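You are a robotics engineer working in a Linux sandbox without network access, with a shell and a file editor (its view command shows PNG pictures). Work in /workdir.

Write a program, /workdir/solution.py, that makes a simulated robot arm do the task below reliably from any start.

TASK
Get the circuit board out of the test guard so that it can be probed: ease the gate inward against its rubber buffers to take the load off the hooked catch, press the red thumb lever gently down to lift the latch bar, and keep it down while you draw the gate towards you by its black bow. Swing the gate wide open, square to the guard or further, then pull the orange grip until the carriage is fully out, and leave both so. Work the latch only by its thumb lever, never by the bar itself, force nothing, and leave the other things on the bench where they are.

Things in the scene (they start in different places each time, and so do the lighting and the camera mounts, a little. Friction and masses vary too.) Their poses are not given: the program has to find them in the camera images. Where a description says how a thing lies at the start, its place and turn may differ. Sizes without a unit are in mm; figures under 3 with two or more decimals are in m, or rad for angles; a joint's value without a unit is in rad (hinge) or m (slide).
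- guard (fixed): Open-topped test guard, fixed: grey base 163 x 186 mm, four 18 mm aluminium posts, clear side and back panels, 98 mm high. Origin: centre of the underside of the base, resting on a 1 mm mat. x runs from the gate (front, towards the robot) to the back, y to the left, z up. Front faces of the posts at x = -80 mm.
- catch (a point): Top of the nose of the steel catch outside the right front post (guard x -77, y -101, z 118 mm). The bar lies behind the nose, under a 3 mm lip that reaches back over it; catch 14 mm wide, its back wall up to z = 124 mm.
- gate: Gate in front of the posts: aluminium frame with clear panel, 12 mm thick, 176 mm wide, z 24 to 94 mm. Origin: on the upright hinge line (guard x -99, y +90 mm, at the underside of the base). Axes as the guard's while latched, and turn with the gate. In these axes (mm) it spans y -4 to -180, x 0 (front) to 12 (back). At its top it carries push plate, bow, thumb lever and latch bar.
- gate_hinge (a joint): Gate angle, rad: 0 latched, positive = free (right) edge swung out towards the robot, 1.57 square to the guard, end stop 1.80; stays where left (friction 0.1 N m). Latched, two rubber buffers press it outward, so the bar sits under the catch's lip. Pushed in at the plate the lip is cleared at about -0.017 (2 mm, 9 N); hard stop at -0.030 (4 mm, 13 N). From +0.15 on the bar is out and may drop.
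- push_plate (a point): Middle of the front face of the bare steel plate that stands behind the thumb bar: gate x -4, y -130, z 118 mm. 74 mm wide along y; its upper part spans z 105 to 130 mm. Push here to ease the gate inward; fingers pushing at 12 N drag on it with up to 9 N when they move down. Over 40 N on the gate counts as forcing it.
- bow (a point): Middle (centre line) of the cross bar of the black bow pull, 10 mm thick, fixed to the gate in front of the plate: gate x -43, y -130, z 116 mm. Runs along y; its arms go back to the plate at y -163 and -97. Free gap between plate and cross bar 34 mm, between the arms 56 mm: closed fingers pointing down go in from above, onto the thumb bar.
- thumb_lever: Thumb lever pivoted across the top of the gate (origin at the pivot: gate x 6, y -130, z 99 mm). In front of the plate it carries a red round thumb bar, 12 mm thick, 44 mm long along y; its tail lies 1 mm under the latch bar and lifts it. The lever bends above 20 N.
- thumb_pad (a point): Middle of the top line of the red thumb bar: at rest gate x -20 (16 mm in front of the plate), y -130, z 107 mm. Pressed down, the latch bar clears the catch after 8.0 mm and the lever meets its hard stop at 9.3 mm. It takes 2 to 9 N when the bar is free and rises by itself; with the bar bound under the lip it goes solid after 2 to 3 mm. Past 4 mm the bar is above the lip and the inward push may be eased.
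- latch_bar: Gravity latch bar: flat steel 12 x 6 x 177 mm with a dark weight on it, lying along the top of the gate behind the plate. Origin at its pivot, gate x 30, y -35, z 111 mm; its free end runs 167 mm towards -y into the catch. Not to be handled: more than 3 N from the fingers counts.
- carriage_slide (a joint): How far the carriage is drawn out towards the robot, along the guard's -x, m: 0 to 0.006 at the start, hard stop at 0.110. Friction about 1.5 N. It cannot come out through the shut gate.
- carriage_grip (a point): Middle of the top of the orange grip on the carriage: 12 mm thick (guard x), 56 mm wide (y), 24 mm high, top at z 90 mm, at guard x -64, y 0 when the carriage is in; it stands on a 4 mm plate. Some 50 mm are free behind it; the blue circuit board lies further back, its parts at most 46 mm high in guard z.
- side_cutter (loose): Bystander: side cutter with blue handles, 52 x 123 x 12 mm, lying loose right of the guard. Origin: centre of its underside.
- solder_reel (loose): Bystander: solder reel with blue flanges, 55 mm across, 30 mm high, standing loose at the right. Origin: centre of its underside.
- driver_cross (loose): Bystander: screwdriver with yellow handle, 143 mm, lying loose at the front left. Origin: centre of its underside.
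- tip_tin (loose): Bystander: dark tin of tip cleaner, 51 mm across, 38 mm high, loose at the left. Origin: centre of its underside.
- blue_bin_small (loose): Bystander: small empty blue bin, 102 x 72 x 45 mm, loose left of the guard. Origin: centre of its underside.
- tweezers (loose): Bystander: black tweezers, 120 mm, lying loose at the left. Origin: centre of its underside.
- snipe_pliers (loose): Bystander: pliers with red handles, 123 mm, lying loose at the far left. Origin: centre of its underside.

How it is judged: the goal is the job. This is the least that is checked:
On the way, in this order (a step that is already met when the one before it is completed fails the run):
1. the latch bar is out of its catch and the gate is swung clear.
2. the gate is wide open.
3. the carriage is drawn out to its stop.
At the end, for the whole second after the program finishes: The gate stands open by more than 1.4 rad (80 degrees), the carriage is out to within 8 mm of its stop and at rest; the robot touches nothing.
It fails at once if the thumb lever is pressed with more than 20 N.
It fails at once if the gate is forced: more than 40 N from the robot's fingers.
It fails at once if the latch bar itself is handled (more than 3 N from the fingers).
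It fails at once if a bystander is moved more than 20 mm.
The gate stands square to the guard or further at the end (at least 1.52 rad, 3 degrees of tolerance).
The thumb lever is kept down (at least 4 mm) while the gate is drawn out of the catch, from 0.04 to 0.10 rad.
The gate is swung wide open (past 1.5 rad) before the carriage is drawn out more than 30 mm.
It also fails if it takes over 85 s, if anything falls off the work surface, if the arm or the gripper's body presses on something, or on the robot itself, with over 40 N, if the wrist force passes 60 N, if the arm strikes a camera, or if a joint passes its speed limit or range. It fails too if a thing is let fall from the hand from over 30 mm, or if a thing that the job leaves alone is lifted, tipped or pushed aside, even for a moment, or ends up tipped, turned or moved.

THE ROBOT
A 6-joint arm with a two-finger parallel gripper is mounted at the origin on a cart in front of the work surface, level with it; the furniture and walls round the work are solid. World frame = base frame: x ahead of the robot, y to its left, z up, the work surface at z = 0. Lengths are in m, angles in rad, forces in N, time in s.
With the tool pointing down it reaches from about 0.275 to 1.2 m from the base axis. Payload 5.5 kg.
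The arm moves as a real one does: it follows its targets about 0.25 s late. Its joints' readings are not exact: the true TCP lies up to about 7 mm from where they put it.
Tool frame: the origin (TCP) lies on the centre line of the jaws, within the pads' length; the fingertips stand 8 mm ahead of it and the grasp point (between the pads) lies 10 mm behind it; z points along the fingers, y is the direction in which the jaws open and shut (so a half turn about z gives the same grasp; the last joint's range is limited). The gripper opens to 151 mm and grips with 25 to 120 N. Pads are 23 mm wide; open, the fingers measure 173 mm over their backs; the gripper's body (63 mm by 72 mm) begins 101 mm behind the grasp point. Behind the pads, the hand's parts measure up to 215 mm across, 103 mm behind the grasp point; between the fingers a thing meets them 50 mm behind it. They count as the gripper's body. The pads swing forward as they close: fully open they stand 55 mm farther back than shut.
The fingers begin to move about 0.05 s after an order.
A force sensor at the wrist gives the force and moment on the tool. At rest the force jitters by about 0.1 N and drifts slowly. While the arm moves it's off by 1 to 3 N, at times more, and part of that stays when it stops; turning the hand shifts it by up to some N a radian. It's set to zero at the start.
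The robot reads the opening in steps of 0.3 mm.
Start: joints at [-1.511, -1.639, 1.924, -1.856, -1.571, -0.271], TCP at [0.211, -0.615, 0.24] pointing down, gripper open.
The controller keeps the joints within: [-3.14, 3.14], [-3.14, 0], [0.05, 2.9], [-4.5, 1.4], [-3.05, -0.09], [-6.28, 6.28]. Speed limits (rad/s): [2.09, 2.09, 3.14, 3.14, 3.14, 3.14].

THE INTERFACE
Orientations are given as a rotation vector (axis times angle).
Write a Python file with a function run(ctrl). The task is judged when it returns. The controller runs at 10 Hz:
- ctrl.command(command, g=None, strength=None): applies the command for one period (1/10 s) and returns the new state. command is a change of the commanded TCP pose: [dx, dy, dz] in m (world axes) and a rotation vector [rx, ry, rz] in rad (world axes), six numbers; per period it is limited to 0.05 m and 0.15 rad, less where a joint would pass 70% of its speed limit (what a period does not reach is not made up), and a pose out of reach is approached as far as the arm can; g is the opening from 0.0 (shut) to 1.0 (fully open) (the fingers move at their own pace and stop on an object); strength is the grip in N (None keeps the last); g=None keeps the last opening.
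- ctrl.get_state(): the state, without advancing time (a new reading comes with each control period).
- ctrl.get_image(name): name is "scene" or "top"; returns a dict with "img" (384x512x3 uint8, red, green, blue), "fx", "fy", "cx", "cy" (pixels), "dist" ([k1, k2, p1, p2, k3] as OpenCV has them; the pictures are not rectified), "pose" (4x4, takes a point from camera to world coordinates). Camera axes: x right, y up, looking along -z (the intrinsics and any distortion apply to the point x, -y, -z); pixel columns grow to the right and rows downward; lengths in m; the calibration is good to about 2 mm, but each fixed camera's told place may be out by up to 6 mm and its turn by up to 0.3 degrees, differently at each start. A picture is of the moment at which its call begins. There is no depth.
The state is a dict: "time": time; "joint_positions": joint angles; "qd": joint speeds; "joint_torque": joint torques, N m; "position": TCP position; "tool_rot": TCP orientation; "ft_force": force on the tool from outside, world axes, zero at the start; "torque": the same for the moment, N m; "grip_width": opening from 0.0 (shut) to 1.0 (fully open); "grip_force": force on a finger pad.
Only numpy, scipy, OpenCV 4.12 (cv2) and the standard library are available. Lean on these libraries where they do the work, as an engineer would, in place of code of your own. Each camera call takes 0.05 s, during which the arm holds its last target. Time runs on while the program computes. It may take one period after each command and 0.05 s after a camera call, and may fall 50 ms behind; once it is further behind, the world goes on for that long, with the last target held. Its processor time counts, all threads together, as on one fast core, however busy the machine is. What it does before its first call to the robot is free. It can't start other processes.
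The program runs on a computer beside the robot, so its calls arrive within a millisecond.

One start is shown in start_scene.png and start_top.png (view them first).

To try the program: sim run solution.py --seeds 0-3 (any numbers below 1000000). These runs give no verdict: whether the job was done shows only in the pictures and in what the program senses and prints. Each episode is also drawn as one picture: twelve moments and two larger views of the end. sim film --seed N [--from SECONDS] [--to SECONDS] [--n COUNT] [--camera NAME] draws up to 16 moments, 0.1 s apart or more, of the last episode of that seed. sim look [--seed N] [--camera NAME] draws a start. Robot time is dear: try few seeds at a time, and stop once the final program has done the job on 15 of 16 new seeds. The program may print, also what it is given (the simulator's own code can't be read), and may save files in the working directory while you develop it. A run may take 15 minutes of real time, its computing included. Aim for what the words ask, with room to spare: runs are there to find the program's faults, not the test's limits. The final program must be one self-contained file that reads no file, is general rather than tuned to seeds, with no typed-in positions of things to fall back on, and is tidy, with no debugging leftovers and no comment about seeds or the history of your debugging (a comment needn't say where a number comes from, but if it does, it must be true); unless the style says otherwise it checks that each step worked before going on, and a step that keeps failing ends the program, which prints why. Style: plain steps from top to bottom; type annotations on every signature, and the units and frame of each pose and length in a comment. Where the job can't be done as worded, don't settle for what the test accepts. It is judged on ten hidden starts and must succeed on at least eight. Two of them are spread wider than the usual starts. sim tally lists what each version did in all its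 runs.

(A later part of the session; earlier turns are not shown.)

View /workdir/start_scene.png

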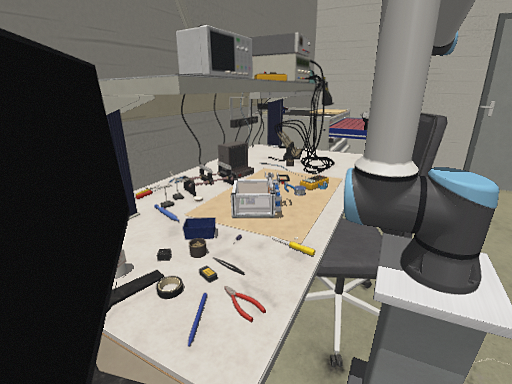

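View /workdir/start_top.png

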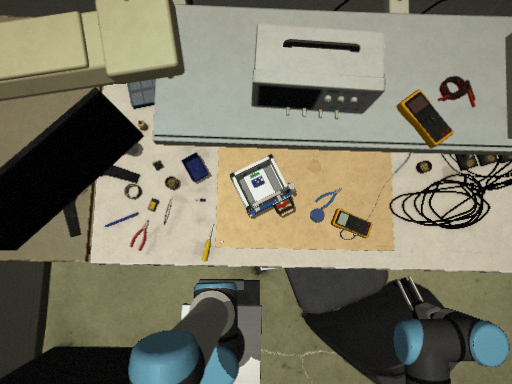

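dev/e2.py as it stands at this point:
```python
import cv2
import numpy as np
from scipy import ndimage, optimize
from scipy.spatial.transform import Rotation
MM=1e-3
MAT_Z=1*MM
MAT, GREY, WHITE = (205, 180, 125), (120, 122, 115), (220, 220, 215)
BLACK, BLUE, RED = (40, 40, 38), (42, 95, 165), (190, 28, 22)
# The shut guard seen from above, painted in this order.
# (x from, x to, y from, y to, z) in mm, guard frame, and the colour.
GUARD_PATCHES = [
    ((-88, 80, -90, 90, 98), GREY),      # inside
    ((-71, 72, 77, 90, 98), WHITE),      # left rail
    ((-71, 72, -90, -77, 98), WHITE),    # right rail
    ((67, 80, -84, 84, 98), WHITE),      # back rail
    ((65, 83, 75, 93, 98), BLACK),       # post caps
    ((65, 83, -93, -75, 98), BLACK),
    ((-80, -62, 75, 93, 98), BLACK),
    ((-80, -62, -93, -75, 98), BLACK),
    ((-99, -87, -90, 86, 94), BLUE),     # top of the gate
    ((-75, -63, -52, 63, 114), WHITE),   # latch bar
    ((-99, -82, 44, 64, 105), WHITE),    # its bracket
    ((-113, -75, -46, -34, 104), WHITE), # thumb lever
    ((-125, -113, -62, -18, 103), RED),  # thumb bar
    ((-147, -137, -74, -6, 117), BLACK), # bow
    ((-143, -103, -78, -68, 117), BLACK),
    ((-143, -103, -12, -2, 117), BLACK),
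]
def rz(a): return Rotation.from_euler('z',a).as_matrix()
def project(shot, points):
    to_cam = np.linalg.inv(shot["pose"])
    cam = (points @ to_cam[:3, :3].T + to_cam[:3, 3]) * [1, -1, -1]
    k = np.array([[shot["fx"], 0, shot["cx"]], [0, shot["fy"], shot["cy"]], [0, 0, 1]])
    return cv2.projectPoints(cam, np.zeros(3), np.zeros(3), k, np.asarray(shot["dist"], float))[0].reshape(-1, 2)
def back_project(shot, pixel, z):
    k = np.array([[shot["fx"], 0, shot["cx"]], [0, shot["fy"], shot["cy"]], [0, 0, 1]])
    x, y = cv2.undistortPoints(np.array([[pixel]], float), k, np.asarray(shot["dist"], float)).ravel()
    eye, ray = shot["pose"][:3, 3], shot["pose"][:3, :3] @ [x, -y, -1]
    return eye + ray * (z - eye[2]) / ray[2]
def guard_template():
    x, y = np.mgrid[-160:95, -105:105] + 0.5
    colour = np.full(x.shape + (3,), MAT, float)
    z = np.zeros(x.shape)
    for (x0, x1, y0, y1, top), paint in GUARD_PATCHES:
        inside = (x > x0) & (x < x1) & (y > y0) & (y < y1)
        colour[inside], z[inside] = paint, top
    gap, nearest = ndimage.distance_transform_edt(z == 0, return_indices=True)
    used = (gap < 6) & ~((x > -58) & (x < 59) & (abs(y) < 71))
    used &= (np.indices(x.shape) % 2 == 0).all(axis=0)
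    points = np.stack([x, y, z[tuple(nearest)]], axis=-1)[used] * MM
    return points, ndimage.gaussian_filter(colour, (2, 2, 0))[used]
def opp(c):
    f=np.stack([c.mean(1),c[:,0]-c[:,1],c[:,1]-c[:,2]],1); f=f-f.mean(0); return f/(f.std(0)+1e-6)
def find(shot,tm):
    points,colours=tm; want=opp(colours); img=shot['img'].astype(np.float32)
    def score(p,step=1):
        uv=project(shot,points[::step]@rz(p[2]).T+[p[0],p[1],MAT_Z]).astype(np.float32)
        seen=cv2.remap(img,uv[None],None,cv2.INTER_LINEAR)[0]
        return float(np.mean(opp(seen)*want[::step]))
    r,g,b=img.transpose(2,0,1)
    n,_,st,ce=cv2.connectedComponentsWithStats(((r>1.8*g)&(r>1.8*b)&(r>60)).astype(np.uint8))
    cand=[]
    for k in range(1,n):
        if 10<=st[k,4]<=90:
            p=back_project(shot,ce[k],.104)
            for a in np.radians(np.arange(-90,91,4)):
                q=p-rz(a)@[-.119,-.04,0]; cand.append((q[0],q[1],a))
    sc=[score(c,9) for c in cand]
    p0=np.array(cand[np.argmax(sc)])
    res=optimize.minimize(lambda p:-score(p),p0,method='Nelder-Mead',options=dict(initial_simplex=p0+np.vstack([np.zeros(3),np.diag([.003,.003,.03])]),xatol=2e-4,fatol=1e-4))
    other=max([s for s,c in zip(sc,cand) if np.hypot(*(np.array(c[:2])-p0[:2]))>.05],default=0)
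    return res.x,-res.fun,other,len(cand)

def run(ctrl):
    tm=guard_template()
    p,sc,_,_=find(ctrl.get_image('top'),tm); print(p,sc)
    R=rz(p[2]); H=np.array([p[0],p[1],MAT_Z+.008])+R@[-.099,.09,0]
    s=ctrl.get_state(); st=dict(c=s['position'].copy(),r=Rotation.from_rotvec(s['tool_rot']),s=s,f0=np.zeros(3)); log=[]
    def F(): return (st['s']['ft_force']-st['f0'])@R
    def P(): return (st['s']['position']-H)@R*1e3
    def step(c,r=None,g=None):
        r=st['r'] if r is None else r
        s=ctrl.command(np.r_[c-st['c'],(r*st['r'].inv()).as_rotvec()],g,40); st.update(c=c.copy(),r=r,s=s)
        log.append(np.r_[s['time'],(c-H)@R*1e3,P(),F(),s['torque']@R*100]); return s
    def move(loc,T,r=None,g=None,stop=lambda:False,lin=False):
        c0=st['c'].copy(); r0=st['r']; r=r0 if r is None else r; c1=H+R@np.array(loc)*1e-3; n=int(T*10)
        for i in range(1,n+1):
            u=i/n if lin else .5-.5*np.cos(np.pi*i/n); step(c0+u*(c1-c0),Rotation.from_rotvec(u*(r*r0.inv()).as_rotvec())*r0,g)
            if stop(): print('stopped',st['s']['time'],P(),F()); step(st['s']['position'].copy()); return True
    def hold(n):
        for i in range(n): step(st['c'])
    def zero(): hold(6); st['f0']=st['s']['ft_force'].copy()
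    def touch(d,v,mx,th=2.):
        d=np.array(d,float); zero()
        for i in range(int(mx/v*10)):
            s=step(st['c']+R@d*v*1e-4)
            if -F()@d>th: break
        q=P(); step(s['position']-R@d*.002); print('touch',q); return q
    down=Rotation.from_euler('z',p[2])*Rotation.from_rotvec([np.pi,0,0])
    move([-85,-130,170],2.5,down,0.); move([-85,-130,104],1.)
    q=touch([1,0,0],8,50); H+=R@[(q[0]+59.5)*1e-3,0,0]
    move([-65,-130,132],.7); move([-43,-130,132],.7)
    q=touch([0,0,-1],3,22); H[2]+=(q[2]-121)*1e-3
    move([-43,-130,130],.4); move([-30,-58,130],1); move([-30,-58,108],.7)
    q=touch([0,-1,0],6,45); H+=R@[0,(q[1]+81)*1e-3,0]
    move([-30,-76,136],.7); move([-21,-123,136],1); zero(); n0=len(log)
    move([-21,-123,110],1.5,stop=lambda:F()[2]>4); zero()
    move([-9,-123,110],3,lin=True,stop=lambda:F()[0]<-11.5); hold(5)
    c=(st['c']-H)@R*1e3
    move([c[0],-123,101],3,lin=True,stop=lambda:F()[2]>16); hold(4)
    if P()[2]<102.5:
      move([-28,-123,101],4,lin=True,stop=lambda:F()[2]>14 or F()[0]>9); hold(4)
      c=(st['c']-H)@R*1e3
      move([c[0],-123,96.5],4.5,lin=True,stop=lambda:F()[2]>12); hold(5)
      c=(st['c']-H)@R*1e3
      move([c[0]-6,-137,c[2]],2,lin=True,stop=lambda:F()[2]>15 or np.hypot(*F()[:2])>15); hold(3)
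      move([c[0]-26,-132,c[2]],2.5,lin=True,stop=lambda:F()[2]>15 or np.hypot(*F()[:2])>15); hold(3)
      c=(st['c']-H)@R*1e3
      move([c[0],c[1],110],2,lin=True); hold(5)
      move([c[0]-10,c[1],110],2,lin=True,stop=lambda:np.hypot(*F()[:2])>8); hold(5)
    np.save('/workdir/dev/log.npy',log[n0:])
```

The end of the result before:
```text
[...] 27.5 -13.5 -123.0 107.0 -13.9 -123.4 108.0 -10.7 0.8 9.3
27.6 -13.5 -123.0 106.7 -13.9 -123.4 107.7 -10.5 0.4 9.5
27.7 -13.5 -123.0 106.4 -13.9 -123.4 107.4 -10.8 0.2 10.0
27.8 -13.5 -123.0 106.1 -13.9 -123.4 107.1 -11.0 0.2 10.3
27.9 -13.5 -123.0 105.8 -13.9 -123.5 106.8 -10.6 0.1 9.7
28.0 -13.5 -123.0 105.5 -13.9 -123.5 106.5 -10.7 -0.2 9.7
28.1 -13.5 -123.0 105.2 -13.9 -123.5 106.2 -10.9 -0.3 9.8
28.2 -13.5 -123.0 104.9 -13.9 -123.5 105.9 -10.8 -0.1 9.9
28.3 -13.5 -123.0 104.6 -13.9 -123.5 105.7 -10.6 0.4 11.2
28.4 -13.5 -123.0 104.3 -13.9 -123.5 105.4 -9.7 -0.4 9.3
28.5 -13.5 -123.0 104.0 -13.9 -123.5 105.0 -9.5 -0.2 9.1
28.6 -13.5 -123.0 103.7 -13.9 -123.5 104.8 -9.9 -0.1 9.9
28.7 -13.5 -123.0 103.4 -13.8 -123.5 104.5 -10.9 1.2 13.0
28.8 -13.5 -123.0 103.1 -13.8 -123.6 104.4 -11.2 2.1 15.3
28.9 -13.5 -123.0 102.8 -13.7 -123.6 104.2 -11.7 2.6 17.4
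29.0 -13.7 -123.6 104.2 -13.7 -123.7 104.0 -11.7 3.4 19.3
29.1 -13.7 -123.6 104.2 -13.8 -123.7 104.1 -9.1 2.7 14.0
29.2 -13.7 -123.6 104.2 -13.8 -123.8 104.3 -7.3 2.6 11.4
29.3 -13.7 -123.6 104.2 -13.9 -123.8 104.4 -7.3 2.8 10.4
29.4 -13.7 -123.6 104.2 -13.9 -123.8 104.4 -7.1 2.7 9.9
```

```bash
cd /workdir; sed -i 's/move(\[-9,-123,110\],3,lin=True,stop=lambda:F()\[0\]<-11.5)/move([-11.5,-123,110],2,lin=True,stop=lambda:F()[0]<-20)/; s/stop=lambda:F()\[2\]>16)/stop=lambda:F()[2]>20)/' dev/e2.py
sim run dev/e2.py --seeds 3; python3 -c "
import numpy as np; np.set_printoptions(precision=2,suppress=True,linewidth=150,threshold=100000); L=np.load('dev/log.npy')
for r in L[30:]: print(' '.join('%.1f'%x for x in r[:]))"
```

```text
seed 3: ran (48.22 s, 0.17 s of it while the program computed)
  peaks (forces smoothed over 0.04 s; joint_speed as a share of its limit): {'wrist_N': 23.07, 'joint_speed': 0.21}
  printed:
    [ 0.58658859 -0.12573166  0.26491451] 0.8862608658000637
    touch [ -57.59703271 -130.01539039  103.94747266]
    touch [ -42.97013536 -130.07196761  125.63232385]
    touch [-30.00621052 -79.0310437  107.89601342]
    stopped 32.8167 [ -23.27463027 -123.25810422  101.48683805] [10.00542534 -0.41361473 -0.53764904]
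    stopped 38.7167 [ -23.29442844 -124.1425039    97.06887258] [ 0.41730756 10.9533566  15.47788293]
    stopped 41.5167 [ -44.90958294 -130.30265716   96.97897895] [ 5.07758763 14.96960281 15.30302983]
seed 3 drawn, picture: /workdir/pics/film_21_3.png
1 run
24.6 -16.2 -123.0 110.0 -17.4 -123.0 110.0 -0.3 0.1 0.3 0.1 -1.4 0.1
24.7 -15.8 -123.0 110.0 -16.9 -123.0 110.0 -0.4 -0.0 0.1 0.4 -0.8 0.5
24.8 -15.3 -123.0 110.0 -16.4 -123.0 110.0 -0.5 0.2 -0.0 0.6 -0.5 -0.7
24.9 -14.8 -123.0 110.0 -16.0 -123.0 110.0 -0.6 0.1 -0.0 0.8 -0.3 0.5
25.0 -14.4 -123.0 110.0 -15.6 -123.0 110.0 -3.9 0.5 1.7 3.2 124.2 -1.3
25.1 -13.9 -123.0 110.0 -15.4 -123.0 109.9 -7.3 1.1 3.9 24.2 255.2 -2.2
25.2 -13.4 -123.0 110.0 -15.0 -123.1 110.0 -8.0 1.0 4.3 25.2 291.1 -1.2
25.3 -12.9 -123.0 110.0 -14.6 -123.1 110.0 -9.4 1.0 5.2 29.0 331.3 1.7
25.4 -12.5 -123.0 110.0 -14.2 -123.1 110.0 -10.5 1.2 5.8 32.4 373.7 5.1
25.5 -12.0 -123.0 110.0 -13.8 -123.1 109.9 -11.5 1.0 6.3 38.5 411.6 7.7
25.6 -11.5 -123.0 110.0 -13.4 -123.1 109.9 -12.5 1.0 6.8 44.1 453.3 10.9
25.7 -11.5 -123.0 110.0 -13.0 -123.1 109.9 -13.6 0.8 7.6 44.7 490.9 12.4
25.8 -11.5 -123.0 110.0 -12.7 -123.1 109.9 -14.1 1.1 7.8 47.1 515.9 13.6
25.9 -11.5 -123.0 110.0 -12.6 -123.1 109.9 -14.4 1.1 8.2 48.7 524.3 14.3
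26.0 -11.5 -123.0 110.0 -12.5 -123.1 109.9 -14.7 1.2 8.1 49.9 534.1 13.3
26.1 -11.5 -123.0 110.0 -12.4 -123.1 109.9 -14.8 1.2 8.2 49.9 538.9 14.8
26.2 -11.5 -123.0 109.7 -12.4 -123.1 109.9 -14.8 1.3 8.5 54.3 542.2 15.0
26.3 -11.5 -123.0 109.4 -12.4 -123.1 109.9 -14.8 1.9 10.6 85.4 547.7 15.4
26.4 -11.5 -123.0 109.1 -12.3 -123.2 109.8 -14.8 3.3 13.3 137.0 544.2 16.6
26.5 -11.5 -123.0 108.8 -12.2 -123.2 109.7 -15.4 3.5 14.1 143.5 552.4 17.4
26.6 -11.5 -123.0 108.5 -12.2 -123.3 109.5 -15.1 3.1 14.3 131.7 553.4 17.5
26.7 -11.5 -123.0 108.2 -12.2 -123.3 109.2 -15.2 2.9 14.3 120.7 554.9 16.9
26.8 -11.5 -123.0 107.9 -12.2 -123.3 108.9 -15.2 2.5 14.4 111.0 555.4 15.6
26.9 -11.5 -123.0 107.6 -12.2 -123.4 108.6 -15.3 2.2 14.4 101.6 556.4 15.6
27.0 -11.5 -123.0 107.3 -12.2 -123.4 108.4 -15.4 2.0 14.6 93.8 557.3 16.2
27.1 -11.5 -123.0 107.0 -12.2 -123.4 108.1 -15.3 1.8 14.7 86.5 558.1 15.2
27.2 -11.5 -123.0 106.7 -12.2 -123.5 107.8 -15.4 1.4 14.6 78.8 559.0 16.0
27.3 -11.5 -123.0 106.4 -12.2 -123.5 107.5 -15.6 1.4 14.7 72.0 558.7 14.3
27.4 -11.5 -123.0 106.1 -12.1 -123.5 107.2 -15.5 1.2 14.7 66.5 560.2 14.7
27.5 -11.5 -123.0 105.8 -12.1 -123.5 107.0 -15.8 1.4 15.0 71.7 561.8 14.0
27.6 -11.5 -123.0 105.5 -12.1 -123.6 106.7 -15.2 0.6 14.3 51.4 554.6 12.1
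27.7 -11.5 -123.0 105.2 -12.1 -123.6 106.4 -15.5 0.4 14.8 48.2 557.3 12.6
27.8 -11.5 -123.0 104.9 -12.1 -123.6 106.1 -15.7 0.3 14.9 44.0 558.9 12.5
27.9 -11.5 -123.0 104.6 -12.1 -123.6 105.8 -15.6 0.4 15.0 42.1 559.7 11.8
28.0 -11.5 -123.0 104.3 -12.1 -123.6 105.6 -15.2 0.6 15.6 55.1 544.2 10.9
28.1 -11.5 -123.0 104.0 -12.1 -123.6 105.3 -14.7 -0.4 13.6 18.5 525.3 7.5
28.2 -11.5 -123.0 103.7 -12.1 -123.6 104.9 -14.5 -0.2 13.7 15.6 521.1 7.8
28.3 -11.5 -123.0 103.4 -12.1 -123.6 104.6 -14.3 -0.3 13.6 13.4 519.9 7.9
28.4 -11.5 -123.0 103.1 -12.1 -123.6 104.3 -14.2 -0.2 13.8 12.9 520.8 8.2
28.5 -11.5 -123.0 102.8 -12.1 -123.6 104.0 -14.2 -0.0 13.7 11.9 520.9 8.4
28.6 -11.5 -123.0 102.5 -12.1 -123.6 103.7 -14.3 -0.2 13.6 11.3 520.8 8.0
28.7 -11.5 -123.0 102.2 -12.1 -123.7 103.4 -14.3 -0.0 13.7 11.1 521.8 8.0
28.8 -11.5 -123.0 101.9 -12.1 -123.7 103.1 -14.3 0.1 13.7 10.7 522.4 7.7
28.9 -11.5 -123.0 101.6 -12.1 -123.6 102.8 -14.4 -0.1 13.6 10.5 524.1 9.2
29.0 -11.5 -123.0 101.3 -12.1 -123.7 102.5 -14.1 -0.2 13.9 9.6 522.6 9.1
29.1 -11.5 -123.0 101.0 -12.1 -123.6 102.2 -14.3 -0.3 14.2 10.7 526.3 8.3
29.2 -11.5 -123.0 101.0 -12.1 -123.7 101.9 -14.1 -0.4 13.1 -1.1 517.0 7.6
29.3 -11.5 -123.0 101.0 -12.1 -123.7 101.7 -14.2 -0.2 13.4 -3.7 513.7 7.8
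29.4 -11.5 -123.0 101.0 -12.1 -123.6 101.6 -14.2 -0.2 13.7 3.2 518.8 8.2
29.5 -11.5 -123.0 101.0 -12.1 -123.7 101.5 -14.2 -0.3 13.4 -0.2 516.4 7.9
29.6 -11.9 -123.0 101.0 -12.1 -123.7 101.5 -13.8 -0.2 13.1 -5.4 505.0 8.4
29.7 -12.3 -123.0 101.0 -12.2 -123.7 101.5 -12.8 -0.9 12.4 -26.3 472.9 6.0
29.8 -12.7 -123.0 101.0 -12.4 -123.7 101.5 -12.1 -0.8 11.9 -28.4 445.6 5.3
29.9 -13.1 -123.0 101.0 -12.7 -123.7 101.5 -10.9 -1.2 11.7 -29.6 408.6 3.3
30.0 -13.6 -123.0 101.0 -13.0 -123.6 101.5 -10.0 -1.2 10.4 -38.7 367.6 1.8
30.1 -14.0 -123.0 101.0 -13.4 -123.6 101.4 -9.1 -1.6 8.5 -57.6 339.4 0.8
30.2 -14.4 -123.0 101.0 -13.7 -123.5 101.4 -5.2 -2.1 5.3 -75.4 183.0 -0.7
30.3 -14.8 -123.0 101.0 -13.8 -123.5 101.4 -1.7 -1.9 4.2 -63.2 48.9 -0.8
30.4 -15.2 -123.0 101.0 -14.0 -123.4 101.4 1.2 -1.6 3.1 -51.2 -59.7 0.4
30.5 -15.6 -123.0 101.0 -14.3 -123.4 101.4 2.2 -0.9 2.7 -31.6 -103.5 1.2
30.6 -16.0 -123.0 101.0 -14.6 -123.4 101.5 2.3 -0.7 2.9 -16.4 -111.5 -0.2
30.7 -16.5 -123.0 101.0 -15.0 -123.3 101.4 2.5 -0.2 3.3 -8.4 -116.0 -0.4
30.8 -16.9 -123.0 101.0 -15.5 -123.3 101.4 2.7 -0.0 3.2 -4.1 -118.5 0.2
30.9 -17.3 -123.0 101.0 -15.9 -123.3 101.4 2.6 -0.2 3.3 -2.3 -118.4 0.4
31.0 -17.7 -123.0 101.0 -16.3 -123.3 101.4 2.6 0.2 3.4 -1.1 -119.3 0.7
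31.1 -18.1 -123.0 101.0 -16.7 -123.3 101.5 2.5 -0.1 3.2 -0.5 -119.9 0.6
31.2 -18.5 -123.0 101.0 -17.1 -123.3 101.4 2.6 0.2 3.3 -0.2 -119.4 0.3
31.3 -18.9 -123.0 101.0 -17.5 -123.3 101.4 2.6 -0.2 3.0 -0.4 -119.0 -0.2
31.4 -19.3 -123.0 101.0 -17.9 -123.3 101.4 2.6 0.0 3.1 0.3 -119.9 -0.6
31.5 -19.8 -123.0 101.0 -18.3 -123.3 101.4 2.8 0.2 3.0 0.7 -119.4 -0.5
31.6 -20.2 -123.0 101.0 -18.7 -123.3 101.4 2.6 0.0 3.2 -0.7 -118.8 -0.4
31.7 -20.6 -123.0 101.0 -19.2 -123.3 101.4 2.7 -0.3 3.2 0.4 -120.2 -0.5
31.8 -21.0 -123.0 101.0 -19.6 -123.3 101.4 2.6 -0.1 3.1 0.5 -119.6 0.1
31.9 -21.4 -123.0 101.0 -20.0 -123.3 101.4 2.8 -0.1 2.7 0.2 -119.4 -0.7
32.0 -21.8 -123.0 101.0 -20.4 -123.3 101.4 2.8 0.1 2.9 0.4 -120.5 -0.3
32.1 -22.2 -123.0 101.0 -20.8 -123.3 101.4 2.7 0.0 3.1 0.2 -120.4 0.5
32.2 -22.6 -123.0 101.0 -21.2 -123.3 101.4 2.6 0.1 3.0 0.7 -120.4 -0.1
32.3 -23.1 -123.0 101.0 -21.6 -123.3 101.4 2.6 -0.1 2.8 0.4 -120.3 -0.1
32.4 -23.5 -123.0 101.0 -22.0 -123.3 101.4 2.4 -0.1 3.1 0.9 -119.3 -0.3
32.5 -23.9 -123.0 101.0 -22.5 -123.3 101.4 2.3 -0.2 2.8 0.5 -119.9 -1.0
32.6 -24.3 -123.0 101.0 -22.9 -123.3 101.4 3.0 -0.4 2.7 0.2 -144.3 0.1
32.7 -24.7 -123.0 101.0 -23.1 -123.3 101.5 6.4 -0.2 1.2 -5.8 -277.0 0.2
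32.8 -25.1 -123.0 101.0 -23.3 -123.3 101.5 10.0 -0.4 -0.5 -15.5 -414.1 -0.2
32.9 -23.3 -123.3 101.5 -23.4 -123.3 101.5 12.5 -0.8 -2.2 -26.3 -512.1 -1.0
33.0 -23.3 -123.3 101.5 -23.2 -123.2 101.6 9.8 -0.4 -2.4 -13.8 -410.7 -0.8
33.1 -23.3 -123.3 101.5 -23.1 -123.2 101.6 7.1 -0.0 -1.7 -4.5 -297.5 0.3
33.2 -23.3 -123.3 101.5 -23.0 -123.2 101.6 5.2 0.0 -1.7 -0.6 -230.3 0.0
33.3 -23.3 -123.3 101.5 -23.0 -123.3 101.6 4.5 -0.1 -1.2 0.2 -193.9 1.2
33.4 -23.3 -123.3 101.4 -23.0 -123.2 101.6 4.0 0.0 -1.0 2.2 -175.3 0.4
33.5 -23.3 -123.2 101.3 -23.0 -123.3 101.6 3.6 0.2 -0.4 11.3 -158.2 -0.2
33.6 -23.3 -123.2 101.2 -23.0 -123.3 101.5 3.2 0.7 0.6 25.2 -139.6 0.8
33.7 -23.3 -123.2 101.0 -22.9 -123.3 101.5 2.7 1.2 1.9 44.0 -121.0 0.1
33.8 -23.3 -123.2 100.9 -23.0 -123.3 101.4 2.2 1.8 3.2 64.2 -101.3 -0.0
33.9 -23.3 -123.2 100.8 -22.9 -123.3 101.4 1.8 2.2 4.5 84.8 -79.8 0.4
34.0 -23.3 -123.2 100.7 -22.9 -123.4 101.4 1.2 2.7 6.1 106.4 -59.4 -0.2
34.1 -23.3 -123.2 100.6 -22.9 -123.4 101.3 0.8 3.1 7.5 124.5 -40.2 0.6
34.2 -23.3 -123.2 100.5 -22.9 -123.4 101.2 0.4 3.6 8.7 139.5 -23.0 0.4
34.3 -23.3 -123.2 100.4 -22.9 -123.4 101.2 0.2 3.9 9.5 149.3 -9.9 0.5
34.4 -23.3 -123.2 100.3 -22.9 -123.4 101.1 0.0 4.0 9.7 149.0 -3.1 1.4
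34.5 -23.3 -123.2 100.2 -22.9 -123.5 101.0 -0.0 3.9 9.9 146.3 -0.0 1.6
34.6 -23.3 -123.2 100.0 -22.9 -123.5 100.9 -0.0 3.8 9.7 146.3 3.8 2.6
34.7 -23.3 -123.2 99.9 -22.9 -123.5 100.8 0.0 3.6 9.5 138.8 0.5 2.6
34.8 -23.3 -123.2 99.8 -22.9 -123.4 100.6 -0.0 3.6 9.7 136.9 3.0 2.7
34.9 -23.3 -123.2 99.7 -22.9 -123.5 100.6 -0.0 3.5 10.1 138.9 6.3 3.0
35.0 -23.3 -123.2 99.6 -22.9 -123.5 100.4 -0.1 3.4 9.6 131.4 1.4 3.1
35.1 -23.3 -123.2 99.5 -22.9 -123.5 100.4 -0.1 3.2 9.7 129.9 4.0 2.5
35.2 -23.3 -123.1 99.4 -22.9 -123.5 100.3 -0.2 3.3 9.8 132.5 7.3 2.6
35.3 -23.3 -123.1 99.3 -22.9 -123.5 100.1 -0.3 3.2 9.7 127.4 4.7 1.8
35.4 -23.3 -123.1 99.2 -22.9 -123.5 100.0 -0.4 3.2 9.9 124.9 7.1 2.8
35.5 -23.3 -123.1 99.0 -22.9 -123.5 99.9 -0.5 3.3 9.9 124.9 7.5 2.4
35.6 -23.3 -123.1 98.9 -22.9 -123.5 99.8 -0.3 3.1 9.6 121.3 5.6 2.9
35.7 -23.3 -123.1 98.8 -22.9 -123.5 99.7 -0.1 2.9 9.9 120.3 6.7 2.3
35.8 -23.3 -123.1 98.7 -22.9 -123.5 99.6 -0.1 2.8 9.7 117.7 5.9 2.4
35.9 -23.3 -123.1 98.6 -22.9 -123.5 99.5 -0.2 2.9 9.9 115.0 6.2 2.8
36.0 -23.3 -123.1 98.5 -22.9 -123.5 99.4 -0.2 2.7 9.7 112.1 5.4 2.9
36.1 -23.3 -123.1 98.4 -22.9 -123.5 99.3 -0.2 2.9 9.6 110.5 4.9 2.2
36.2 -23.3 -123.1 98.3 -22.9 -123.5 99.1 -0.3 2.7 9.4 108.4 6.1 2.8
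36.3 -23.3 -123.1 98.2 -22.9 -123.4 99.0 -0.2 2.6 9.4 106.6 7.4 2.4
36.4 -23.3 -123.1 98.1 -22.9 -123.4 98.9 -0.4 2.6 9.2 102.2 6.6 2.0
36.5 -23.3 -123.1 97.9 -22.9 -123.4 98.8 -0.5 2.6 9.3 102.0 9.8 1.7
36.6 -23.3 -123.1 97.8 -22.9 -123.4 98.7 -1.2 2.7 9.2 99.6 24.1 2.1
36.7 -23.3 -123.1 97.7 -23.3 -123.3 98.2 -2.9 0.3 3.1 2.1 91.3 -0.0
36.8 -23.3 -123.1 97.6 -23.3 -123.2 98.0 -2.6 0.1 3.6 5.8 87.3 -0.1
36.9 -23.3 -123.1 97.5 -23.3 -123.3 98.0 -2.8 0.1 3.5 4.7 85.8 -0.4
37.0 -23.3 -123.0 97.4 -23.3 -123.2 97.8 -2.5 0.1 3.5 4.1 84.9 -0.7
37.1 -23.3 -123.0 97.3 -23.3 -123.3 97.7 -2.2 -0.0 3.4 2.2 83.3 -0.0
37.2 -23.3 -123.0 97.2 -23.3 -123.3 97.7 -2.5 0.3 4.6 11.3 88.8 0.5
37.3 -23.3 -123.0 97.1 -23.3 -123.3 97.6 -2.3 0.8 5.6 23.6 90.8 0.1
37.4 -23.3 -123.0 96.9 -23.2 -123.3 97.5 -2.6 0.9 6.6 35.3 91.0 0.7
37.5 -23.3 -123.0 96.8 -23.2 -123.3 97.5 -2.4 1.1 7.4 46.6 92.1 1.2
37.6 -23.3 -123.0 96.7 -23.2 -123.4 97.4 -2.5 1.3 8.3 59.2 93.7 1.0
37.7 -23.3 -123.0 96.6 -23.1 -123.4 97.4 -2.7 1.6 9.3 71.3 94.9 0.9
37.8 -23.3 -123.0 96.5 -23.1 -123.4 97.3 -2.7 2.0 10.2 82.7 96.9 1.1
37.9 -23.3 -123.0 96.5 -23.0 -123.4 97.3 -2.7 2.4 11.0 95.4 98.1 1.8
38.0 -23.3 -123.0 96.5 -23.0 -123.4 97.2 -2.8 2.4 11.6 103.7 98.9 0.8
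38.1 -23.3 -123.0 96.5 -23.0 -123.5 97.2 -3.0 2.8 11.7 107.9 100.3 1.2
38.2 -23.3 -123.0 96.5 -23.0 -123.5 97.2 -2.9 2.6 12.0 110.5 100.4 1.0
38.3 -23.3 -123.0 96.5 -23.0 -123.5 97.2 -3.0 2.7 12.2 112.1 100.0 1.8
38.4 -23.6 -123.7 96.5 -23.0 -123.5 97.2 -2.8 3.0 12.1 119.1 97.4 0.8
38.5 -23.9 -124.4 96.5 -23.1 -123.7 97.2 -2.3 4.2 12.9 171.6 72.6 1.6
38.6 -24.2 -125.1 96.5 -23.2 -123.9 97.1 -0.8 6.8 13.8 285.4 15.0 1.9
38.7 -24.5 -125.8 96.5 -23.3 -124.1 97.1 0.4 11.0 15.5 441.8 -27.8 3.2
38.8 -23.3 -124.1 97.1 -23.5 -124.3 97.0 0.9 14.3 17.0 577.6 -57.1 3.8
38.9 -23.3 -124.1 97.1 -23.3 -124.2 97.1 -0.3 12.7 14.9 512.3 -19.4 3.4
39.0 -23.3 -124.1 97.1 -23.3 -124.1 97.2 -1.0 10.5 13.1 420.7 27.5 3.1
39.1 -23.3 -124.1 97.1 -23.2 -124.0 97.2 -1.6 9.1 12.0 363.1 47.7 2.4
39.2 -24.3 -124.5 97.0 -23.2 -123.9 97.3 -1.2 8.4 11.1 337.1 40.4 2.1
39.3 -25.4 -124.8 97.0 -23.4 -124.0 97.3 0.4 8.7 10.3 346.2 -26.0 2.5
39.4 -26.4 -125.1 97.0 -23.9 -124.1 97.3 1.5 10.5 11.1 415.2 -74.8 2.0
39.5 -27.5 -125.4 97.0 -24.6 -124.2 97.3 2.4 10.2 10.9 407.0 -113.9 1.5
39.6 -28.5 -125.7 97.0 -25.6 -124.6 97.3 2.4 10.2 11.0 404.3 -113.0 1.8
39.7 -29.5 -126.0 96.9 -26.5 -124.8 97.3 2.0 10.3 11.3 415.5 -119.2 1.3
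39.8 -30.6 -126.3 96.9 -27.6 -125.1 97.3 2.2 10.8 11.6 426.1 -124.3 1.5
39.9 -31.6 -126.7 96.9 -28.6 -125.4 97.2 2.4 10.7 11.9 435.5 -128.1 1.3
40.0 -32.6 -127.0 96.9 -29.6 -125.7 97.2 2.2 10.7 12.2 445.3 -132.9 1.6
40.1 -33.7 -127.3 96.8 -30.6 -126.1 97.2 2.8 11.1 12.0 453.2 -138.6 1.8
40.2 -34.7 -127.6 96.8 -31.6 -126.4 97.2 2.8 11.5 12.1 462.5 -143.9 1.7
40.3 -35.8 -127.9 96.8 -32.6 -126.7 97.2 3.0 11.9 12.4 470.2 -147.8 2.2
40.4 -36.8 -128.2 96.8 -33.7 -127.0 97.2 2.9 11.6 12.5 477.3 -153.6 2.4
40.5 -37.8 -128.5 96.8 -34.7 -127.3 97.2 3.1 11.9 13.1 486.2 -159.6 3.0
40.6 -38.9 -128.9 96.7 -35.7 -127.6 97.1 2.9 12.2 13.2 493.7 -164.3 2.6
40.7 -39.9 -129.2 96.7 -36.7 -127.9 97.1 3.5 12.3 13.6 502.2 -169.9 3.6
40.8 -41.0 -129.5 96.7 -37.8 -128.2 97.1 3.5 12.8 13.9 509.8 -175.5 3.4
40.9 -42.0 -129.8 96.7 -38.8 -128.5 97.1 3.7 13.2 14.0 518.1 -179.5 4.3
41.0 -43.0 -130.1 96.6 -39.8 -128.8 97.1 4.2 13.1 14.3 524.3 -186.2 4.3
41.1 -44.1 -130.4 96.6 -40.8 -129.1 97.1 3.7 13.4 14.5 532.9 -192.4 4.3
41.2 -45.1 -130.7 96.6 -41.9 -129.5 97.1 4.5 13.4 14.5 540.8 -197.7 4.7
41.3 -46.2 -131.1 96.6 -42.9 -129.8 97.0 4.8 13.6 14.7 546.5 -203.3 4.4
41.4 -47.2 -131.4 96.5 -43.9 -130.1 97.0 4.4 13.3 14.6 565.0 -214.9 4.4
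41.5 -48.2 -131.7 96.5 -44.9 -130.3 97.0 5.1 15.0 15.3 604.7 -233.3 3.4
41.6 -44.9 -130.3 97.0 -45.7 -130.5 97.0 5.8 16.1 16.0 640.9 -244.3 3.4
41.7 -44.9 -130.3 97.0 -45.6 -130.3 97.0 3.1 13.6 13.9 542.6 -152.8 3.3
41.8 -44.9 -130.3 97.0 -45.2 -130.2 97.1 2.0 9.7 11.5 404.6 -104.5 3.3
41.9 -44.9 -130.3 97.0 -44.9 -130.2 97.2 1.4 8.1 10.5 327.1 -74.8 3.8
42.0 -44.9 -130.3 97.6 -44.7 -130.2 97.3 0.9 7.1 9.5 284.7 -61.0 2.7
42.1 -44.9 -130.3 98.3 -44.7 -130.2 97.4 1.1 5.8 6.8 237.2 -60.3 2.0
42.2 -44.9 -130.3 98.9 -44.7 -130.1 97.7 1.2 2.6 1.4 109.4 -74.2 -0.9
42.3 -44.9 -130.3 99.6 -44.8 -130.1 98.1 1.3 2.6 1.2 97.9 -64.9 -0.3
42.4 -44.9 -130.3 100.2 -44.8 -130.1 98.7 1.2 2.7 1.3 98.4 -59.6 0.2
42.5 -44.9 -130.3 100.9 -44.8 -130.1 99.3 0.8 2.3 1.1 100.7 -54.7 -0.6
42.6 -44.9 -130.3 101.5 -44.8 -130.1 100.0 0.7 2.7 1.4 97.9 -51.5 -0.7
42.7 -44.9 -130.3 102.2 -44.8 -130.1 100.6 0.7 2.5 1.5 100.6 -56.9 -0.1
42.8 -44.9 -130.3 102.8 -44.8 -130.1 101.3 1.4 2.3 1.5 95.5 -63.1 0.2
42.9 -44.9 -130.3 103.5 -44.8 -130.2 102.0 1.1 2.4 1.6 89.3 -59.4 -0.1
43.0 -44.9 -130.3 104.1 -44.7 -130.2 102.7 0.7 2.0 1.8 81.0 -59.1 -0.3
43.1 -44.9 -130.3 104.8 -44.7 -130.2 103.4 0.9 1.9 2.0 78.4 -56.7 0.1
43.2 -44.9 -130.3 105.4 -44.7 -130.3 104.0 0.9 1.7 2.5 71.6 -57.0 0.3
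43.3 -44.9 -130.3 106.1 -44.7 -130.2 104.7 0.7 2.1 2.4 76.5 -55.6 0.3
43.4 -44.9 -130.3 106.7 -44.7 -130.3 105.3 0.4 1.5 1.9 65.1 -52.7 -0.1
43.5 -44.9 -130.3 107.4 -44.7 -130.3 106.0 0.6 1.5 1.8 58.3 -51.3 0.4
43.6 -44.9 -130.3 108.0 -44.7 -130.3 106.6 0.9 1.2 1.7 53.7 -48.5 -0.2
43.7 -44.9 -130.3 108.7 -44.8 -130.3 107.2 -1.0 0.1 -0.0 -0.1 0.2 -0.1
43.8 -44.9 -130.3 109.3 -44.9 -130.3 107.8 -1.0 0.0 -0.4 0.1 0.4 0.5
43.9 -44.9 -130.3 110.0 -44.9 -130.3 108.5 -0.9 0.3 -0.2 0.5 -0.3 0.4
44.0 -44.9 -130.3 110.0 -44.9 -130.3 109.1 -0.7 0.1 -0.0 0.5 -1.0 0.2
44.1 -44.9 -130.3 110.0 -44.9 -130.3 109.5 -0.7 0.1 -0.1 0.5 -0.6 -0.1
44.2 -44.9 -130.3 110.0 -44.9 -130.3 109.8 -0.8 0.2 -0.1 0.8 -0.7 0.2
44.3 -44.9 -130.3 110.0 -44.9 -130.3 109.9 -0.7 0.2 -0.0 1.5 -1.2 0.7
44.4 -44.9 -130.3 110.0 -44.9 -130.3 109.9 -0.6 0.2 -0.1 1.2 -1.2 -0.3
44.5 -45.4 -130.3 110.0 -44.9 -130.3 110.0 -0.7 0.3 -0.1 -0.3 -0.7 0.3
44.6 -45.9 -130.3 110.0 -45.1 -130.3 110.0 -0.6 0.3 -0.0 1.6 -0.7 0.7
44.7 -46.4 -130.3 110.0 -45.4 -130.3 110.0 -0.4 0.2 -0.2 1.1 -10.2 0.3
44.8 -46.9 -130.3 110.0 -45.7 -130.3 110.0 0.6 0.7 -0.3 13.9 -37.6 -1.7
44.9 -47.4 -130.3 110.0 -46.2 -130.2 110.0 0.8 1.1 -0.0 37.7 -52.7 -3.1
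45.0 -47.9 -130.3 110.0 -46.6 -130.2 110.0 0.4 1.3 0.0 40.0 -52.9 -3.0
45.1 -48.4 -130.3 110.0 -47.2 -130.2 110.0 0.5 1.0 -0.3 38.4 -51.6 -3.2
45.2 -48.9 -130.3 110.0 -47.6 -130.2 110.0 0.7 0.8 -0.2 39.1 -52.1 -3.6
45.3 -49.4 -130.3 110.0 -48.1 -130.2 110.0 0.9 0.9 -0.1 38.6 -51.7 -2.3
45.4 -49.9 -130.3 110.0 -48.6 -130.2 110.0 0.8 1.3 -0.2 38.5 -51.9 -2.6
45.5 -50.4 -130.3 110.0 -49.1 -130.2 110.0 0.8 1.4 -0.1 39.5 -52.0 -3.1
45.6 -50.9 -130.3 110.0 -49.6 -130.2 110.0 0.7 1.3 -0.3 38.5 -52.0 -2.3
45.7 -51.4 -130.3 110.0 -50.1 -130.2 110.0 0.8 1.0 -0.0 37.9 -52.2 -2.3
45.8 -51.9 -130.3 110.0 -50.6 -130.2 110.0 0.9 1.1 0.0 33.6 -51.8 -2.7
45.9 -52.4 -130.3 110.0 -51.1 -130.2 110.0 0.8 1.0 -0.1 33.0 -50.1 -2.2
46.0 -52.9 -130.3 110.0 -51.6 -130.2 110.0 1.0 0.9 -0.1 34.5 -52.2 -2.4
46.1 -53.4 -130.3 110.0 -52.1 -130.2 110.0 0.5 1.1 -0.4 36.4 -51.5 -2.9
46.2 -53.9 -130.3 110.0 -52.6 -130.2 110.0 0.9 1.0 -0.2 36.3 -52.5 -3.4
46.3 -54.4 -130.3 110.0 -53.1 -130.2 110.0 0.8 1.0 -0.4 34.4 -52.2 -2.6
46.4 -54.9 -130.3 110.0 -53.6 -130.2 110.0 0.9 0.6 -0.1 30.7 -51.1 -2.5
46.5 -54.9 -130.3 110.0 -54.1 -130.2 110.0 0.7 0.6 -0.3 33.4 -50.4 -2.5
46.6 -54.9 -130.3 110.0 -54.4 -130.2 110.0 0.8 0.7 -0.0 31.0 -49.8 -2.5
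46.7 -54.9 -130.3 110.0 -54.6 -130.2 110.0 1.0 0.5 0.1 30.7 -53.4 -1.9
46.8 -54.9 -130.3 110.0 -54.7 -130.2 110.0 0.9 0.5 0.0 31.6 -49.2 -3.4
46.9 -54.9 -130.3 110.0 -54.8 -130.2 110.0 1.1 0.6 -0.1 35.3 -54.2 -3.2
```

```bash
cd /workdir; cat > dev/shelf.py <<'E'
import pickle,cv2,numpy as np,vis
d=pickle.load(open('dev/s13.pkl','rb'))[1]; top,sc=d['top'],d['scene']
print(top['img'][130:156,280].mean(1).round())
im=cv2.resize(sc['img'][...,::-1],None,fx=3,fy=3,interpolation=cv2.INTER_CUBIC)
col=top['img'][120:165,280].astype(float); row=120+np.argmax(np.diff(col[:,0]-col[:,2]))+.5; print(row)
for z in (.36,.40,.44,.48):
    p=vis.back_project(top,(280,row),z); print(p)
    uv=vis.project(sc,np.array([[p[0],y,z] for y in np.linspace(-.8,.2,11)]))
    for u in uv: cv2.circle(im,tuple((u*3+1).astype(int)),2,(0,0,255),-1)
    cv2.putText(im,str(z),tuple((uv[-1]*3).astype(int)),0,.5,(0,255,255))
cv2.imwrite('dev/z.png',im[:600,200:1200])
E
PYTHONPATH=dev python3 dev/shelf.py
```

View /workdir/dev/z.png

```text
Traceback (most recent call last):
  File "/workdir/dev/shelf.py", line 1, in <module>
    import pickle,cv2,numpy as np,vis
ModuleNotFoundError: No module named 'cv2'
```

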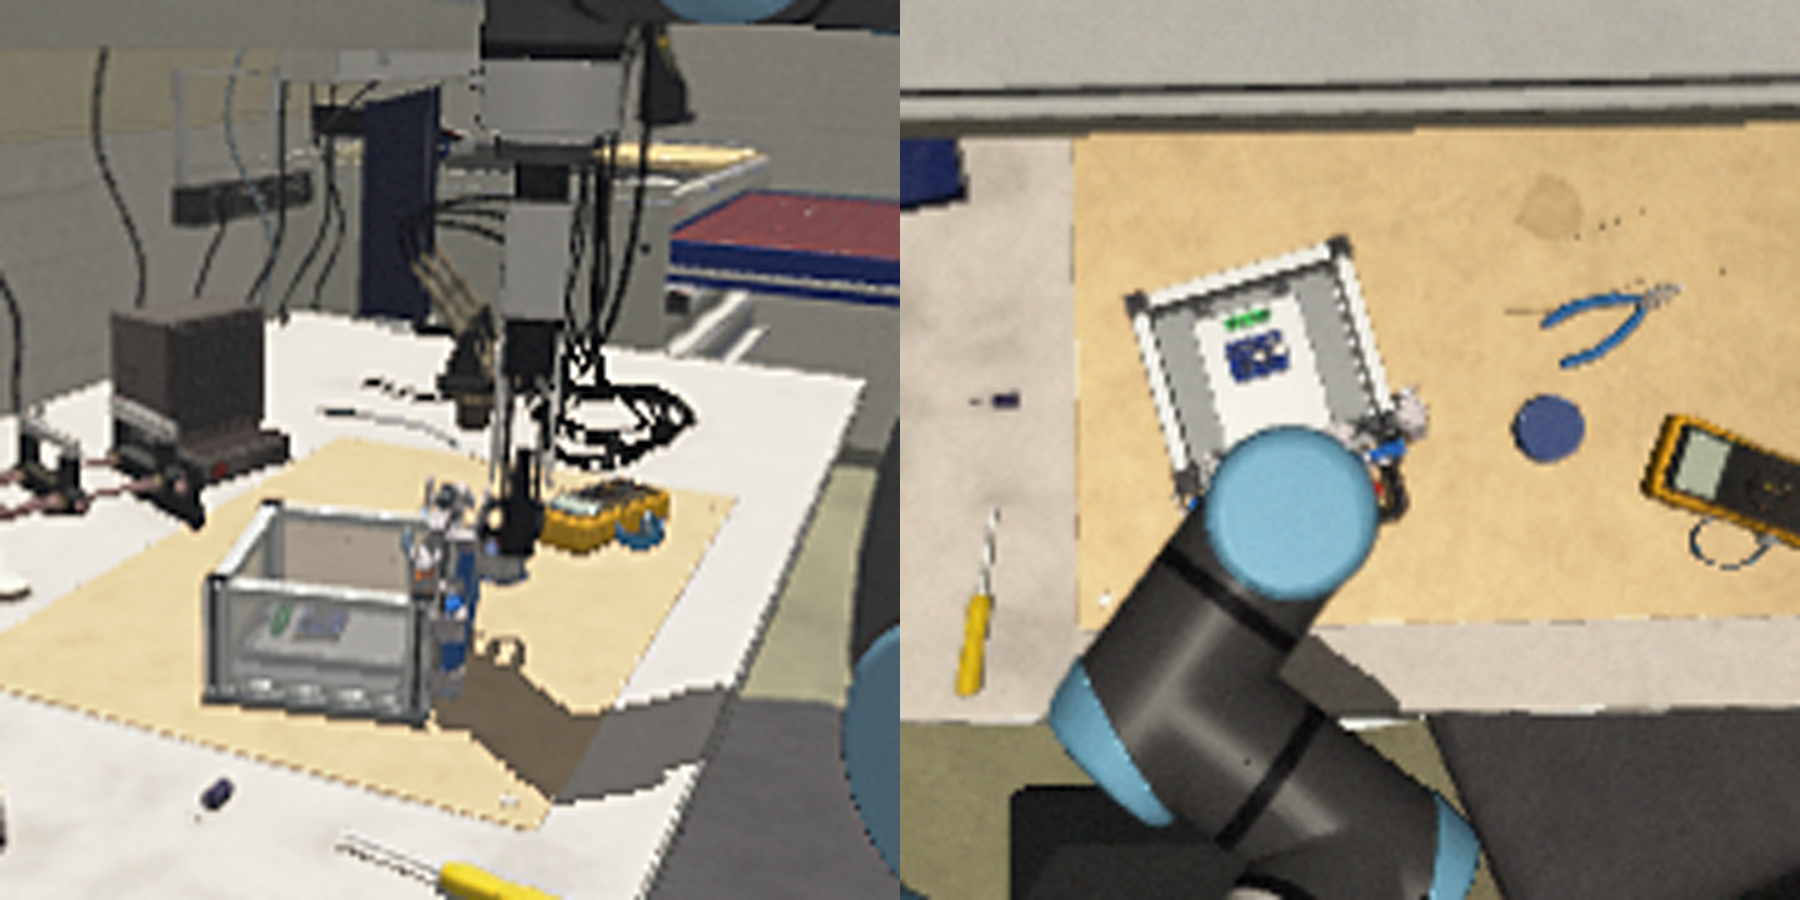

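```bash
cd /workdir; python3 dev/shelf.py
```

View /workdir/dev/z.png

```text
[170. 166. 144.  66.  90. 153. 172. 168. 153.  85.  77.  77. 113. 177.
 193. 227. 232. 215.  87.  90.  90. 104. 124. 122. 125. 133.]
141.5
[ 0.71437641 -0.17712288  0.36      ]
[ 0.70386996 -0.1746887   0.4       ]
[ 0.69336351 -0.17225453  0.44      ]
[ 0.68285706 -0.16982035  0.48      ]
```

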